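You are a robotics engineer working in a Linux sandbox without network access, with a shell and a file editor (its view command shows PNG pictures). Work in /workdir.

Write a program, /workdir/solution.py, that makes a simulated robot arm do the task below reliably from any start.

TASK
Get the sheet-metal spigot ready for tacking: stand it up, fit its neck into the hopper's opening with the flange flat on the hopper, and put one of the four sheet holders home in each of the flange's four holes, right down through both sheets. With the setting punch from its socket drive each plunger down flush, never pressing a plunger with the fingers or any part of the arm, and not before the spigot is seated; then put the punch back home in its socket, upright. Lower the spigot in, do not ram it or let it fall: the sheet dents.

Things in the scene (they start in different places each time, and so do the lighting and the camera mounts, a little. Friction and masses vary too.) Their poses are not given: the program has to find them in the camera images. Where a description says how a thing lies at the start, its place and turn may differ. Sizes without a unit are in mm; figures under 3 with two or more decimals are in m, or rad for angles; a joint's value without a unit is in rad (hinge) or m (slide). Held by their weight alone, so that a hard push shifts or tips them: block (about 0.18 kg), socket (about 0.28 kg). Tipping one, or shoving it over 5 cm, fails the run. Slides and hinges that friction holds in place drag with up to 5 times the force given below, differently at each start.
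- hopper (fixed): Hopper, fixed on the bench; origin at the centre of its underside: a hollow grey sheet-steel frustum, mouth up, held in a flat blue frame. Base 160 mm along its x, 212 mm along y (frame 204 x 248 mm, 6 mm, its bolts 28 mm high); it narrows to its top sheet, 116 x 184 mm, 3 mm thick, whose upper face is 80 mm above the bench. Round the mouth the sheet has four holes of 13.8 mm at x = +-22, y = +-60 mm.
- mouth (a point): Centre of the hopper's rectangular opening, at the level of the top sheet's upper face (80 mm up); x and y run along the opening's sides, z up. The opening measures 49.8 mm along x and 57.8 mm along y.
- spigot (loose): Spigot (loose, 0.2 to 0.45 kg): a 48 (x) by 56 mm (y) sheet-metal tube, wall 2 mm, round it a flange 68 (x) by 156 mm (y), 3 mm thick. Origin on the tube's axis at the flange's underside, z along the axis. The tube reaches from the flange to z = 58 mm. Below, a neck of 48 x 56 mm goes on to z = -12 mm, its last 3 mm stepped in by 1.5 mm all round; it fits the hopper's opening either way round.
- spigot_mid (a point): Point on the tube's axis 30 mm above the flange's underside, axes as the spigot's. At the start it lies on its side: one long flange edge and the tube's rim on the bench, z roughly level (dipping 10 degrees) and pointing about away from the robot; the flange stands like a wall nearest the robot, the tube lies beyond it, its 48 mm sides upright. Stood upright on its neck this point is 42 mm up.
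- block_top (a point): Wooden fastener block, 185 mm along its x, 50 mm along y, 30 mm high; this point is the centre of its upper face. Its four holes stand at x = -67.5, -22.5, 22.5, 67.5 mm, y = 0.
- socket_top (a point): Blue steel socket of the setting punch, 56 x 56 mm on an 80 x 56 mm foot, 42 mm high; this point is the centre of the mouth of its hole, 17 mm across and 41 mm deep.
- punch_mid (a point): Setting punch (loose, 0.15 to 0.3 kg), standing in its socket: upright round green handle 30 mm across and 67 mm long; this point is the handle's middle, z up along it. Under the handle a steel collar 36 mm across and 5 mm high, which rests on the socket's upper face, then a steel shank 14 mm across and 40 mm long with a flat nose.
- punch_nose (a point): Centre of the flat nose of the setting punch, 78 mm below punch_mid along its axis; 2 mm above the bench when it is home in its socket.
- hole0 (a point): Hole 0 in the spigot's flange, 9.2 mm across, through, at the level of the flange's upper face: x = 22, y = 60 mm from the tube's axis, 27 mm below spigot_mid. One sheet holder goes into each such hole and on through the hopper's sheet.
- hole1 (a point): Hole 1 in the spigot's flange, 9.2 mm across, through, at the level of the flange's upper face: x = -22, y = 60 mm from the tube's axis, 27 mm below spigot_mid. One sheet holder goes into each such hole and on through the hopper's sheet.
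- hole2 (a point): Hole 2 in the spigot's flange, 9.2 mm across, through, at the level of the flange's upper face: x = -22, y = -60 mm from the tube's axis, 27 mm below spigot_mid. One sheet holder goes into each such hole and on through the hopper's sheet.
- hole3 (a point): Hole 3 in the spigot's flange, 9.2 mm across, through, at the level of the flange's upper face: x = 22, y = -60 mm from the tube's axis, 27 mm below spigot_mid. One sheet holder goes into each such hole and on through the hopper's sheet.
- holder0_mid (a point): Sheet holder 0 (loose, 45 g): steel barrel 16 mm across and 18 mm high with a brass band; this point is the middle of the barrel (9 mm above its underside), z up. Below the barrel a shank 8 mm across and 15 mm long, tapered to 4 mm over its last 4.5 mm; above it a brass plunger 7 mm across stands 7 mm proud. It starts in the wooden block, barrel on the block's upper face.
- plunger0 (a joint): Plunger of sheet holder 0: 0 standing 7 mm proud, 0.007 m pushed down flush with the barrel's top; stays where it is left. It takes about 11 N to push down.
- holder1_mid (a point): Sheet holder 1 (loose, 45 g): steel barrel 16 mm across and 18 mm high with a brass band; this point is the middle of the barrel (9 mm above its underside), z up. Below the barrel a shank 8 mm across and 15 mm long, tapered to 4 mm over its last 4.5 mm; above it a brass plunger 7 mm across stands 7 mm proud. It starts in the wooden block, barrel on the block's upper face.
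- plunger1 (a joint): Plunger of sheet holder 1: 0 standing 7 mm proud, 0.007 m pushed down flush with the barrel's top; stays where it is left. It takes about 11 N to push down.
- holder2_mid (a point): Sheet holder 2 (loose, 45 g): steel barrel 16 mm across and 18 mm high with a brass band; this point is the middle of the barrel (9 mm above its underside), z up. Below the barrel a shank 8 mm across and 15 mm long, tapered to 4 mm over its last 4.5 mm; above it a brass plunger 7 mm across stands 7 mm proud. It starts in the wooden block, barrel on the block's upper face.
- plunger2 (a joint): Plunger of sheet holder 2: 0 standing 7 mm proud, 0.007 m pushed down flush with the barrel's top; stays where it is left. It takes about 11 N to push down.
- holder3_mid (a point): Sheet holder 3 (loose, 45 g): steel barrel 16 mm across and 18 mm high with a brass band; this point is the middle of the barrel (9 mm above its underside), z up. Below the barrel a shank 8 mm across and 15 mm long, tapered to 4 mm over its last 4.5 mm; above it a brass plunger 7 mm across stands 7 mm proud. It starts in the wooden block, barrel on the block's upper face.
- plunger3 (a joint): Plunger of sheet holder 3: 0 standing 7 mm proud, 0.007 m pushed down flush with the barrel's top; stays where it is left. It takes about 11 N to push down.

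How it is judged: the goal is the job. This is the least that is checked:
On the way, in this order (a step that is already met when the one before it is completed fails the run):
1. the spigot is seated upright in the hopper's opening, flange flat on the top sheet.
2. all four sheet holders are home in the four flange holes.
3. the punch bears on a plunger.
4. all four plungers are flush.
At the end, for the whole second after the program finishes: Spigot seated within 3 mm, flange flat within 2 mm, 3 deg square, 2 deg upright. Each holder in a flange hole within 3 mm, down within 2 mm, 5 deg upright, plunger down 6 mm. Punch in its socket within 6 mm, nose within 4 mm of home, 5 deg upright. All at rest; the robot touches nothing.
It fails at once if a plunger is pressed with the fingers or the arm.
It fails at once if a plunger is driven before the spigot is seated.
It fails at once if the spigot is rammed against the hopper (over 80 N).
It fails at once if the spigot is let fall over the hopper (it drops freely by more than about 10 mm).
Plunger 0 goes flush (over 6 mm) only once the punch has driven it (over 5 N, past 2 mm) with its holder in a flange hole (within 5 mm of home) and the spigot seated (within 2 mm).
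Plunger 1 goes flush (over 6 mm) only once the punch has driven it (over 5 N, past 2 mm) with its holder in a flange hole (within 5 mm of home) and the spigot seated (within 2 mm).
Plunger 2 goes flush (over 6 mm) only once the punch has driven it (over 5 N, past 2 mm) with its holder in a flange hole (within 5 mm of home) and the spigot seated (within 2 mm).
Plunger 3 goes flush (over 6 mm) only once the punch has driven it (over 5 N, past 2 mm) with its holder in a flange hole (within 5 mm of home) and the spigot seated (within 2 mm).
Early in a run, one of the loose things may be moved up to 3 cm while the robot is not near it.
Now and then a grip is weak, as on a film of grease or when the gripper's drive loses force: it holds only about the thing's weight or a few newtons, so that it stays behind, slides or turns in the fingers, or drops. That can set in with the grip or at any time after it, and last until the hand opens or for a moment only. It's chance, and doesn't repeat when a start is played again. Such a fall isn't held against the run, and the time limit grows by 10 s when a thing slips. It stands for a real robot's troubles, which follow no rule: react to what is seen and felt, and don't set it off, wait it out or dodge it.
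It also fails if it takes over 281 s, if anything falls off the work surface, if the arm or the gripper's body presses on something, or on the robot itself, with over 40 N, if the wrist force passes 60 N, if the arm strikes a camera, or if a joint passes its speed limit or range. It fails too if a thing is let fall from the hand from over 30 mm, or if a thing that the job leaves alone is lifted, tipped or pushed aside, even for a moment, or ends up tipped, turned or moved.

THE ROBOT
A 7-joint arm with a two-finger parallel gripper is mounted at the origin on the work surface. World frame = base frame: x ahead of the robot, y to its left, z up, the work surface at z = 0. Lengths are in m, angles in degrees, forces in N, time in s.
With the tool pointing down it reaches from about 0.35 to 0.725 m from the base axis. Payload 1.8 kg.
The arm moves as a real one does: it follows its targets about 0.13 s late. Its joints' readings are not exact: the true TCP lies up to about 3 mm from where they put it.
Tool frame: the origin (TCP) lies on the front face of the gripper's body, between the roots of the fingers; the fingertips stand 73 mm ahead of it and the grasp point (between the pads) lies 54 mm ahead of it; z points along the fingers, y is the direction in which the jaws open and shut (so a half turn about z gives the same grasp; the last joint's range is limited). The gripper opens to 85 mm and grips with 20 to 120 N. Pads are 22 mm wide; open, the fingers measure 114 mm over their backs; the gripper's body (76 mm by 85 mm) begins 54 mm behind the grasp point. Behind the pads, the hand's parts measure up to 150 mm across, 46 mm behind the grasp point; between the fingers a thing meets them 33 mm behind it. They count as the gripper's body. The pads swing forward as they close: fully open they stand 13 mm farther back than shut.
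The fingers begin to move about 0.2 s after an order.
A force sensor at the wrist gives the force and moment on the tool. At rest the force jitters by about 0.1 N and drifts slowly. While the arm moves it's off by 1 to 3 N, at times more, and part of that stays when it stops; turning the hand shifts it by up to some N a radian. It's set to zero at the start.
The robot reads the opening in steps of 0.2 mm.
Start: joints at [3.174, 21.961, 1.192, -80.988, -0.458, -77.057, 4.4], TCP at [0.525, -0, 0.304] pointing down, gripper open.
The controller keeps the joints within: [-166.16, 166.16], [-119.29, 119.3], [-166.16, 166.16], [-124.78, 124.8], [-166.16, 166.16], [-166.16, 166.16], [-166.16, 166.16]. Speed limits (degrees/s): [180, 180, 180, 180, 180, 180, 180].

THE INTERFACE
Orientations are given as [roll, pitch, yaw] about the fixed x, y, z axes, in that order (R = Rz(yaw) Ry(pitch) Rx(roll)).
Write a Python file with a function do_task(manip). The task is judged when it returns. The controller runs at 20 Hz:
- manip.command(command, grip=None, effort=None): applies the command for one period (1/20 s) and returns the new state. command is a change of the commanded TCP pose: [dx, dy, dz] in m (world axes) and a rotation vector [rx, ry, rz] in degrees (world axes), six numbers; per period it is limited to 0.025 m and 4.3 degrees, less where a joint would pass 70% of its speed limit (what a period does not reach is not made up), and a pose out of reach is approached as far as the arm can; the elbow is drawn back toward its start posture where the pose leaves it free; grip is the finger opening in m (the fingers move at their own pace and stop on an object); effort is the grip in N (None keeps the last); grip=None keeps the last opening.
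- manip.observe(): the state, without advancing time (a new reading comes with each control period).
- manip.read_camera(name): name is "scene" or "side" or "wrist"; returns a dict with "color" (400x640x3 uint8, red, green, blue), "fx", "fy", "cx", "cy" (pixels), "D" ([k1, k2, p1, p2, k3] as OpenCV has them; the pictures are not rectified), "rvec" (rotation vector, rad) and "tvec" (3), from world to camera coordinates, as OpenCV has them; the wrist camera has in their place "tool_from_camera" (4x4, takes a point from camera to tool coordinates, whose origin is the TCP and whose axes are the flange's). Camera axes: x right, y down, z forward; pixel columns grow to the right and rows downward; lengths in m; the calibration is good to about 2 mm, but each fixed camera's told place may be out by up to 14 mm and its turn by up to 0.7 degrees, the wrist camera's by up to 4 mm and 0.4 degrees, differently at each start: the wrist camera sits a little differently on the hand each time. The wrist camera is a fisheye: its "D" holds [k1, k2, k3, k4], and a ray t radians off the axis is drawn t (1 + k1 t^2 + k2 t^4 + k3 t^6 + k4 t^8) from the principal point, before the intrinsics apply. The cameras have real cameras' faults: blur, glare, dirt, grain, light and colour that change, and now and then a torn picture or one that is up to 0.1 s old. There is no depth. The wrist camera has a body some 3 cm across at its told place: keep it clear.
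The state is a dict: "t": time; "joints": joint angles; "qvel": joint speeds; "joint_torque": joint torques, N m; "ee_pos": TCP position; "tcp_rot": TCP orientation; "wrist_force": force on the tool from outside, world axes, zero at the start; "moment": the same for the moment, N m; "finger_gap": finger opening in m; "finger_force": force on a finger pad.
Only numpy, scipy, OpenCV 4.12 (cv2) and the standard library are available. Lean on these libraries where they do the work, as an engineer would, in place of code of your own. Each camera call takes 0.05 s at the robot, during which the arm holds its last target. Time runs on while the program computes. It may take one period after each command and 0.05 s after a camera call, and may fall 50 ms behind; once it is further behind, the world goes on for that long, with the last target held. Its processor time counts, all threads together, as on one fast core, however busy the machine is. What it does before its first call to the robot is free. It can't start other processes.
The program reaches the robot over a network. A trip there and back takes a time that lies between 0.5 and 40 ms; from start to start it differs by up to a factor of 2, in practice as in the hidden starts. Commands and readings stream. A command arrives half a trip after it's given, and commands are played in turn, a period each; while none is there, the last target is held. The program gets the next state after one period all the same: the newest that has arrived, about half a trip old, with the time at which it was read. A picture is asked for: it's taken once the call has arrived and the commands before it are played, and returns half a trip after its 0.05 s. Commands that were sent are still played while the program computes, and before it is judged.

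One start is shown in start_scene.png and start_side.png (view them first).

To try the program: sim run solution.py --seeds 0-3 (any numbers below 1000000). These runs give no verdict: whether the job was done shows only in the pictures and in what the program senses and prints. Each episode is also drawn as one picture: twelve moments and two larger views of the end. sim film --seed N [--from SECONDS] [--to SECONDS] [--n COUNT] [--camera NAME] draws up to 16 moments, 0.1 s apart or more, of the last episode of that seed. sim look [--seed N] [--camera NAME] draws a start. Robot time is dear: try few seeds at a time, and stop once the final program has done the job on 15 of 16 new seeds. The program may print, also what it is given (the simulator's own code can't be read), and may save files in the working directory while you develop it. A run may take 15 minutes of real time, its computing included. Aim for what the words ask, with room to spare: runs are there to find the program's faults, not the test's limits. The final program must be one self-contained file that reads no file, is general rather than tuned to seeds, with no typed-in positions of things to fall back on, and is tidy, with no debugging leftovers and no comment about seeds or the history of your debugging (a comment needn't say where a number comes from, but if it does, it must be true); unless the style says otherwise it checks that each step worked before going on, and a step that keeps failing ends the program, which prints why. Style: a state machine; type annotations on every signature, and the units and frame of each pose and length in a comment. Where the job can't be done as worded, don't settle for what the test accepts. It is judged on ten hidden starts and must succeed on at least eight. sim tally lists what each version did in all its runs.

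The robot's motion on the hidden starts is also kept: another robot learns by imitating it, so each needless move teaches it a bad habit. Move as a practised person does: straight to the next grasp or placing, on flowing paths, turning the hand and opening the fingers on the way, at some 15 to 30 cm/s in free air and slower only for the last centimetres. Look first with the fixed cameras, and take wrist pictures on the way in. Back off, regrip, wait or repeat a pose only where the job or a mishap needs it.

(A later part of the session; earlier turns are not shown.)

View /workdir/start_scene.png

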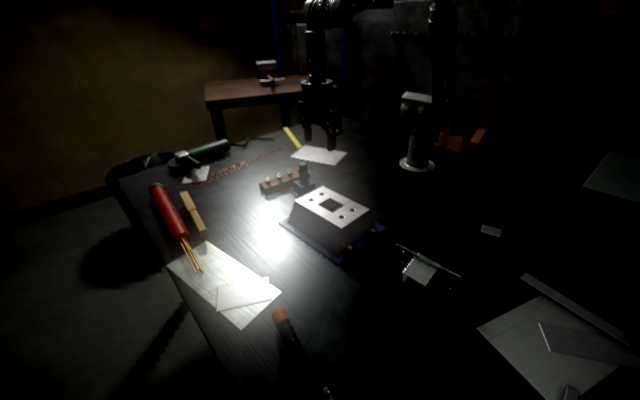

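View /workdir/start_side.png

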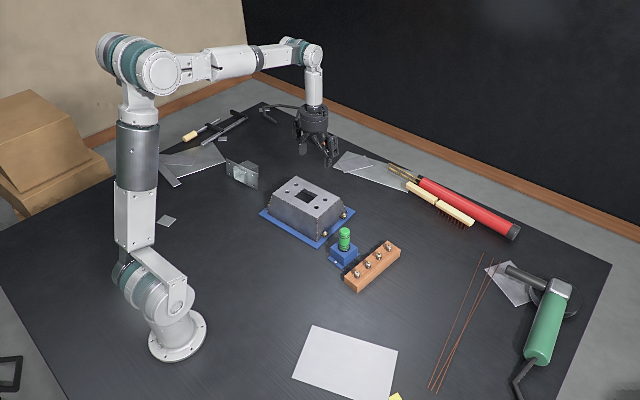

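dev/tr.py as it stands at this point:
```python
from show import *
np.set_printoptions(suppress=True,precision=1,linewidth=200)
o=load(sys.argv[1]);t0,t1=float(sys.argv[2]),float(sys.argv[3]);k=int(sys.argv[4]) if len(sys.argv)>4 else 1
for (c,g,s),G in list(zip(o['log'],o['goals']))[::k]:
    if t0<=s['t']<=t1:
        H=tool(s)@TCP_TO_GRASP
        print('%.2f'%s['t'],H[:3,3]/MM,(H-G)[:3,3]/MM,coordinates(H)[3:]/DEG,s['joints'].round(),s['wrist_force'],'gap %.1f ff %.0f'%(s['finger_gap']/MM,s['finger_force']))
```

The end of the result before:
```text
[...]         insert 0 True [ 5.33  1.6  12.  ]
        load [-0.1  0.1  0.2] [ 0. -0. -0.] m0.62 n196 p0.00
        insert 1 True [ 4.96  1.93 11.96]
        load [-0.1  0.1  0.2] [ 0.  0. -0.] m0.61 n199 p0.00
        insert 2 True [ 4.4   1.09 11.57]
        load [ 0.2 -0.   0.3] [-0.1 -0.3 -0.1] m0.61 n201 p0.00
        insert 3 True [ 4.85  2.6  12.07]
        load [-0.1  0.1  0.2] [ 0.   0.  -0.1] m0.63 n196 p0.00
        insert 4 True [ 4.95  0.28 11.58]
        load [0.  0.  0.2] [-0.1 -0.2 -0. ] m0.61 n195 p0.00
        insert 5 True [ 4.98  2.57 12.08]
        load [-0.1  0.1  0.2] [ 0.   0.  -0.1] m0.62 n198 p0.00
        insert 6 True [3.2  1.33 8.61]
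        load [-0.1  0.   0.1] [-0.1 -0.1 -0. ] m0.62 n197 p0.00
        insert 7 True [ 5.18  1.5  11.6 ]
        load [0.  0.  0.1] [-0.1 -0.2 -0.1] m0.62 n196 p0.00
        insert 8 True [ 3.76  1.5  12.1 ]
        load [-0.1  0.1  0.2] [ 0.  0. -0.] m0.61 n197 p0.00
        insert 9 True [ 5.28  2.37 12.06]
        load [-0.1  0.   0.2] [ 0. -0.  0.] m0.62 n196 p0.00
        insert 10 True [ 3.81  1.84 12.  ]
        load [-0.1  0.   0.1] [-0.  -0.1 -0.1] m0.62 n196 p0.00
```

```bash
cd /workdir/dev; python3 tr.py 0 4.5 21 4 | cut -c1-170; grep -A3 "^seed 3" out.txt; grep -c . out.txt; grep "Giving\|Done" out.txt
```

```text
4.51 [463.2 351.1  34.5] [0.1 0.  0.1] [ 6.  30.3  0. ] [ 28.  57.  14. -58.   4. -92.  31.] [-0.7 -0.  -0.5] gap 68.2 ff 0
4.77 [462.7 351.9  35. ] [-0.4  0.8  0.3] [ 6.  30.4  0.2] [ 28.  57.  14. -58.   4. -92.  31.] [-0.7  0.2  3.7] gap 54.8 ff 100
4.97 [462.6 351.9  35. ] [-0.5  0.8 -5.4] [ 6.  30.4  0.2] [ 28.  57.  14. -58.   4. -92.  31.] [0.6 1.  3.1] gap 54.8 ff 100
5.17 [462.3 347.   39.1] [ -0.8  -4.1 -19.4] [ 6.3 30.5 -0.6] [ 28.  57.  14. -58.   3. -93.  31.] [-1.  -1.3 -6.4] gap 54.8 ff 100
5.37 [466.6 346.7  62.8] [  3.7  -4.6 -13.4] [ 4.3 28.9 -0.3] [ 28.  54.  13. -58.   4. -93.  33.] [-0.6  0.2 -3.5] gap 54.8 ff 100
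5.57 [466.  348.4  80.7] [  3.5  -3.3 -10.4] [ 0.1 24.4 -0.1] [ 28.  50.  11. -63.   6. -88.  36.] [-0.6 -0.4 -3.7] gap 54.8 ff 100
5.77 [464.3 351.   95.3] [ 2.3 -1.3 -7.7] [-7.8 16.1 -0.1] [ 31.  43.   7. -71.   6. -78.  43.] [ 1.4 -1.1 -3.9] gap 54.8 ff 99
5.97 [458.3 357.7 106.2] [-3.1  4.8 -5.7] [-18.8   6.6   0.2] [ 38.  38.   2. -79.   5. -67.  56.] [ 1.7 -0.  -2.9] gap 54.8 ff 99
6.17 [455.9 358.1 112.8] [-5.   4.6 -5.6] [-29.9  -4.   -0. ] [ 47.  36.  -6. -83.  -0. -60.  73.] [ 1.6 -1.2 -3.3] gap 54.8 ff 99
6.37 [452.4 359.5 119. ] [-7.9  5.3 -3. ] [-39.5 -14.9   0. ] [ 58.  37. -14. -85.  -8. -59.  91.] [ 2.2 -1.8 -3.1] gap 54.8 ff 99
6.57 [446.2 361.1 115.2] [-13.5   6.3  -7.2] [-45.8 -25.9  -0.3] [ 67.  41. -20. -84. -15. -61. 105.] [ 1.6 -2.4 -4. ] gap 54.8 ff 99
6.77 [445.6 359.8 112. ] [-13.5   4.3  -7.2] [-48.9 -37.6  -0.1] [ 73.  47. -24. -82. -21. -64. 115.] [ 2.7 -2.2 -3.5] gap 54.8 ff 100
6.97 [444.8 358.6 105.2] [-13.8   2.5  -7.4] [-49.6 -48.9   0.1] [ 78.  53. -27. -82. -27. -67. 122.] [ 2.8 -2.  -2.8] gap 54.8 ff 100
7.17 [444.4 357.4  95.6] [-13.9   0.9  -6.6] [-49.9 -58.3   0.3] [ 81.  59. -29. -81. -31. -70. 127.] [ 2.9 -1.1 -2. ] gap 54.8 ff 100
7.37 [444.6 356.4  83.9] [-13.4  -0.2  -3.9] [-50.2 -64.2   0.6] [ 82.  63. -30. -80. -34. -72. 131.] [ 2.9 -1.7 -2.9] gap 54.8 ff 100
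7.57 [453.7 357.6  78.4] [-4.4  0.9  9.2] [-48.6 -68.5   0.4] [ 82.  66. -30. -80. -37. -72. 133.] [ 3.5 -1.1 -2.4] gap 54.8 ff 100
7.77 [455.3 355.   63.8] [-2.7 -1.7  4.2] [-48.9 -69.4   0.4] [ 82.  68. -29. -80. -38. -72. 134.] [ 2.6 -1.6 -2.9] gap 54.8 ff 100
7.97 [456.5 354.7  57.5] [-1.5 -2.  -2.1] [-48.7 -69.4   0.3] [ 81.  68. -28. -80. -38. -72. 135.] [ 2.6 -1.9 -2.6] gap 54.8 ff 100
8.17 [456.5 354.2  54.8] [-1.6 -2.4 -4.8] [-48.5 -69.4  -0.1] [ 81.  68. -28. -80. -38. -73. 135.] [ 2.3 -2.  -3.1] gap 54.8 ff 100
8.37 [456.8 355.4  56. ] [-1.2 -1.2 -3.6] [-48.6 -69.4   0.2] [ 80.  68. -27. -80. -39. -73. 136.] [ 2.7 -2.1 -2.9] gap 54.8 ff 100
8.57 [455.9 355.3  56.5] [-2.1 -1.3 -3. ] [-48.5 -69.4   0.1] [ 80.  67. -27. -80. -39. -73. 136.] [ 2.8 -1.8 -3. ] gap 54.8 ff 100
8.77 [455.8 355.2  56.9] [-2.3 -1.4 -2.7] [-48.5 -69.4   0.1] [ 80.  67. -26. -80. -40. -73. 136.] [ 2.8 -1.8 -3. ] gap 54.8 ff 100
8.97 [455.8 355.2  57. ] [-2.3 -1.5 -2.6] [-48.5 -69.4   0.1] [ 80.  67. -26. -80. -40. -73. 137.] [ 2.6 -1.9 -2.8] gap 54.8 ff 100
9.17 [455.7 355.1  57. ] [-2.3 -1.6 -2.6] [-48.4 -69.4   0. ] [ 80.  67. -25. -80. -41. -74. 137.] [ 2.7 -1.9 -2.9] gap 54.8 ff 100
9.37 [456.5 355.5  57.8] [-1.5 -1.2 -1.7] [-48.2 -69.6  -0.1] [ 80.  67. -25. -80. -41. -74. 137.] [ 2.6 -2.  -3.3] gap 54.8 ff 100
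9.63 [457.8 356.5  59.3] [-0.2 -0.2  2.7] [-47.8 -69.9  -0. ] [ 79.  67. -25. -80. -42. -74. 137.] [ 2.6 -2.  -3.1] gap 54.8 ff 100
9.83 [458.  356.8  57.9] [-0.   0.2  7.3] [-48.3 -69.8   0.4] [ 79.  67. -24. -80. -42. -74. 137.] [ 2.7 -1.9 -2.7] gap 54.8 ff 100
10.03 [457.8 356.2  52.3] [-0.2 -0.5  7.7] [-48.1 -69.9   0.2] [ 79.  67. -24. -80. -42. -74. 138.] [ 2.8 -1.1 -3.4] gap 54.8 ff 100
10.23 [458.4 355.6  46. ] [ 0.3 -1.   7.5] [-46.4 -70.3  -1.3] [ 79.  68. -24. -80. -43. -74. 138.] [ 1.8 -2.2 -0.8] gap 54.8 ff 100
10.43 [462. 358.  46.] [4.  1.3 8.2] [-46.1 -71.1  -0.9] [ 79.  68. -23. -80. -44. -74. 139.] [ 1.6 -2.4  5.1] gap 54.8 ff 100
10.63 [459.8 357.1  39.5] [1.7 0.4 1.6] [-48.  -70.2   0.4] [ 78.  68. -23. -80. -43. -74. 139.] [ 2.6 -4.1  0.8] gap 65.4 ff 0
10.83 [459.4 358.1  37.3] [ 1.8  0.8 -3.2] [-47.3 -69.9  -0.1] [ 78.  68. -23. -80. -43. -74. 139.] [ 1.9 -2.8 -0.4] gap 85.0 ff 0
11.03 [457.6 362.1  40.4] [ 0.7  3.6 -6.7] [-46.6 -64.9  -0.3] [ 77.  65. -21. -81. -42. -71. 137.] [ 2.6 -2.2  0.4] gap 85.0 ff 0
11.23 [458.2 362.6  48. ] [ 1.1  3.8 -4.3] [-46.6 -52.9  -0.3] [ 73.  57. -18. -84. -39. -66. 132.] [ 2.2 -1.   0.8] gap 85.0 ff 0
11.43 [459.4 361.9  53.3] [ 0.2  4.8 -0. ] [-46.6 -38.6  -0.1] [ 66.  49. -13. -86. -32. -60. 124.] [ 2.8 -2.2 -0.4] gap 85.0 ff 0
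11.63 [462.3 359.1  54.5] [0.2 4.8 3.2] [-46.6 -24.3   0. ] [ 57.  43.  -6. -87. -24. -56. 113.] [ 2.5 -2.3  1.5] gap 85.0 ff 0
11.83 [470.1 350.7  54. ] [ 5.7 -1.3  4.7] [-46.8 -13.3   0.2] [ 47.  40.  -1. -88. -16. -54. 103.] [ 3.8 -2.8  0.5] gap 85.0 ff 0
12.03 [468.6 348.   49.2] [ 2.9 -2.8  1.2] [-46.7  -5.3   0. ] [ 40.  39.   4. -88.  -9. -54.  96.] [ 2.2 -2.2 -0.6] gap 85.0 ff 0
12.37 [468.6 350.2  49. ] [ 3.  -0.6  1. ] [-46.8  -0.8   0.4] [ 37.  39.   6. -87.  -6. -54.  92.] [ 2.7 -1.5 -0.1] gap 85.0 ff 0
12.57 [468.1 352.1  49.7] [2.4 1.3 1.7] [-46.9  -0.5   0.5] [ 37.  39.   6. -87.  -5. -54.  92.] [ 2.7 -1.5 -0.1] gap 85.0 ff 0
12.77 [468.3 352.1  50.2] [2.6 1.3 2.2] [-47.   -0.5   0.5] [ 37.  39.   5. -87.  -5. -54.  91.] [ 2.8 -1.8  0. ] gap 68.2 ff 0
13.03 [468.3 352.6  51. ] [2.7 1.8 2.1] [-47.   -0.5   0.6] [ 38.  39.   5. -87.  -4. -54.  91.] [ 3.1 -1.9 -1.1] gap 54.8 ff 102
13.23 [467.8 352.2  51. ] [ 2.1  1.4 -6.5] [-47.1  -0.5   0.5] [ 38.  39.   5. -87.  -4. -54.  91.] [ 3.1 -1.8 -2.7] gap 54.8 ff 102
13.43 [465.4 350.7  58.7] [ -0.9   1.7 -19.9] [-47.1  -0.4  -0.1] [ 38.  38.   5. -86.  -4. -56.  91.] [ 1.6 -2.2 -3.7] gap 54.8 ff 102
13.63 [468.  351.7  81.4] [ -2.4  14.9 -20.4] [-46.6  -0.5   0.6] [ 38.  37.   5. -85.  -4. -58.  90.] [ 2.3 -1.5 -4.5] gap 54.8 ff 102
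13.83 [472.5 337.9 105.1] [ -7.5  29.3 -20.1] [-45.1  -0.6   0.6] [ 37.  35.   5. -85.  -4. -60.  87.] [ 1.8 -2.2 -3.9] gap 54.8 ff 102
14.03 [483.1 308.8 129.1] [-10.9  41.7 -18.2] [-42.2  -0.6   0.6] [ 33.  32.   5. -85.  -3. -63.  81.] [ 1.3 -0.5 -3.6] gap 54.8 ff 102
14.23 [499.2 266.8 152.4] [-10.6  46.2 -14.7] [-37.6  -0.9   0.7] [ 29.  30.   5. -85.  -3. -65.  72.] [ 2.  -0.9 -4.2] gap 54.8 ff 102
14.43 [512.6 218.8 170.5] [-13.   45.  -12.8] [-32.6  -0.8   0.3] [ 24.  28.   5. -84.  -3. -67.  62.] [ 1.9 -0.4 -5.1] gap 54.8 ff 102
14.63 [527.9 172.  186.3] [-12.9  43.   -8.1] [-27.5  -0.8   0.3] [ 19.  27.   5. -83.  -3. -69.  52.] [ 1.9 -1.1 -4.2] gap 54.8 ff 102
14.83 [543.  126.5 197.2] [-9.6 32.3 -2.3] [-22.9  -0.9   0.3] [ 14.  27.   5. -82.  -3. -70.  42.] [ 0.7 -0.3 -4.5] gap 54.8 ff 102
15.03 [554.4  89.9 204.7] [-4.6 14.8  7.1] [-19.5  -1.2   0.2] [ 10.  27.   5. -81.  -3. -71.  35.] [ 0.8 -1.5 -3.6] gap 54.8 ff 102
15.23 [560.2  72.1 203.1] [-1.1  3.7 16.4] [-17.3  -1.2   0.2] [  8.  27.   5. -80.  -3. -71.  31.] [ 0.9 -1.1 -3.7] gap 54.8 ff 102
15.43 [566.2  71.2 191. ] [ 4.8  3.1 21.6] [-16.3  -1.5   0.8] [  7.  28.   5. -81.  -3. -69.  29.] [ 1.8 -0.3 -3.5] gap 54.8 ff 102
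15.77 [563.9  68.8 166.9] [ 2.2 -0.1  7.6] [-16.3  -1.    0.5] [  8.  29.   5. -83.  -3. -67.  29.] [ 1.2 -0.5 -4. ] gap 54.8 ff 102
15.97 [564.6  70.5 160.3] [ 2.3 -0.7 15.7] [-16.1  -1.1   0.5] [  8.  30.   5. -83.  -3. -66.  29.] [ 1.2 -0.3 -3.6] gap 54.8 ff 102
16.17 [564.2  74.3 146.7] [1.9 3.1 4.8] [-15.9  -1.    0.5] [  8.  31.   4. -84.  -2. -64.  29.] [ 1.  -0.6 -4.3] gap 54.8 ff 102
16.48 [564.7  73.5 144.1] [2.5 2.3 3.2] [-16.   -1.1   0.5] [  9.  31.   4. -84.  -2. -64.  29.] [ 1.4 -0.5 -3.9] gap 54.8 ff 102
16.68 [564.9  72.1 142.5] [2.8 1.2 6.6] [-16.2  -1.1   0.5] [  8.  31.   4. -85.  -2. -63.  29.] [ 0.7 -0.2 -3.6] gap 54.8 ff 102
16.88 [564.6  71.8 137.7] [2.5 0.9 4.8] [-16.2  -1.    0.5] [  9.  31.   4. -85.  -2. -63.  29.] [ 1.5 -0.5 -3.6] gap 54.8 ff 102
17.08 [564.5  72.4 135. ] [2.4 1.5 2.1] [-16.2  -1.    0.5] [  9.  31.   3. -85.  -2. -62.  29.] [ 1.2 -0.3 -3.5] gap 54.8 ff 102
17.28 [564.4  72.5 134.9] [2.3 1.6 1.9] [-16.2  -1.    0.5] [  9.  31.   3. -85.  -2. -62.  29.] [ 1.2 -0.3 -3.6] gap 54.8 ff 102
17.48 [564.2  72.6 134.7] [2.1 1.6 1.8] [-16.1  -1.    0.5] [  9.  31.   3. -85.  -2. -62.  29.] [ 1.1 -0.5 -3.9] gap 54.8 ff 102
17.68 [564.   72.5 134.5] [1.9 1.6 1.6] [-16.1  -1.    0.5] [  9.  31.   3. -85.  -2. -62.  29.] [ 0.9 -0.4 -3.9] gap 54.8 ff 102
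17.88 [563.8  72.5 134.4] [1.7 1.6 1.4] [-16.1  -1.    0.5] [  9.  31.   3. -85.  -2. -62.  29.] [ 1.  -0.3 -3.9] gap 54.8 ff 102
18.08 [563.6  72.4 134.3] [1.5 1.5 1.3] [-16.1  -0.9   0.5] [  9.  31.   3. -85.  -2. -62.  29.] [ 1.2 -0.3 -3.9] gap 54.8 ff 102
18.28 [563.5  72.4 134.2] [1.4 1.5 1.2] [-16.2  -0.9   0.5] [  9.  32.   3. -85.  -2. -62.  28.] [ 1.  -0.5 -4. ] gap 54.8 ff 102
18.48 [564.2  72.5 134.6] [2.1 1.6 4.7] [-16.1  -1.    0.5] [  9.  32.   3. -85.  -2. -62.  28.] [ 1.2 -0.5 -3.7] gap 54.8 ff 102
18.68 [565.8  72.9 132.7] [3.7 2.  6.7] [-16.2  -1.2   0.6] [  9.  32.   3. -85.  -2. -62.  28.] [ 0.8 -0.2 -3.9] gap 54.8 ff 102
18.88 [566.9  72.9 130.9] [4.8 2.  6.9] [-16.2  -1.4   0.7] [  9.  32.   2. -85.  -1. -62.  28.] [-0.1 -0.3  6.1] gap 54.8 ff 103
19.15 [567.3  73.1 130.8] [ 5.2  2.2 -1.5] [-16.   -1.6   0.6] [ 10.  32.   2. -85.  -2. -61.  28.] [-0.6 -0.9 10.5] gap 54.8 ff 103
19.35 [565.4  73.  131. ] [ 3.   2.2 -2.9] [-16.7  -1.1   0.5] [ 10.  32.   2. -85.  -1. -62.  29.] [ 1.6 -0.8 -1.8] gap 54.8 ff 102
19.55 [562.7  72.7 132.2] [-0.6  2.1 -0.7] [-16.4  -0.6   0.3] [ 10.  32.   2. -85.  -1. -63.  28.] [ 1.4 -0.2 -4.2] gap 54.8 ff 102
19.75 [564.2  72.7 133.7] [1.  2.1 0.8] [-16.2  -0.8   0.4] [ 10.  32.   2. -85.  -1. -63.  28.] [ 0.8 -0.3 -3.8] gap 54.8 ff 102
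19.95 [565.2  72.3 134.6] [2.  1.7 1.7] [-16.2  -1.    0.5] [ 10.  32.   2. -85.  -1. -63.  28.] [ 1.  -0.4 -3.8] gap 54.8 ff 102
20.15 [565.5  71.9 134.9] [2.3 1.4 1.9] [-16.2  -1.    0.5] [ 10.  32.   2. -85.  -1. -63.  28.] [ 1.2 -0.4 -3.7] gap 54.8 ff 102
20.35 [565.6  71.9 135. ] [2.4 1.3 2. ] [-16.2  -1.    0.5] [ 10.  32.   2. -85.  -1. -63.  28.] [ 1.1 -0.3 -3.9] gap 54.8 ff 102
20.55 [565.6  72.2 135. ] [2.4 1.6 2.1] [-16.2  -1.1   0.5] [ 10.  32.   2. -85.  -1. -63.  28.] [ 1.2 -0.3 -4. ] gap 54.8 ff 102
20.75 [565.7  72.3 135.1] [2.4 1.7 2.2] [-16.2  -1.1   0.5] [ 10.  32.   2. -85.  -1. -63.  28.] [ 1.2 -0.3 -3.9] gap 54.8 ff 102
20.95 [565.7  72.3 135.2] [2.4 1.7 2.2] [-16.2  -1.1   0.5] [ 10.  32.   2. -85.  -1. -63.  28.] [ 1.2 -0.2 -3.9] gap 54.8 ff 102
seed 3: ran (144.47 s, 1.32 s of it while the program computed)
  peaks (forces smoothed over 0.04 s; joint_speed as a share of its limit): {'wrist_N': 18.59, 'joint_speed': 0.49}
  printed:
    0.0 SURVEY
--
seed 3 drawn, picture: /workdir/pics/film_36_3.png
4 run
562
    Giving up: SEAT_SPIGOT failed 4 times, last because the spigot does not go into its hole.
    Giving up: SEAT_SPIGOT failed 4 times, last because the spigot does not go into its hole.
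    Giving up: SEAT_SPIGOT failed 4 times, last because the spigot does not go into its hole.
    Giving up: SEAT_SPIGOT failed 4 times, last because the spigot does not go into its hole.
```

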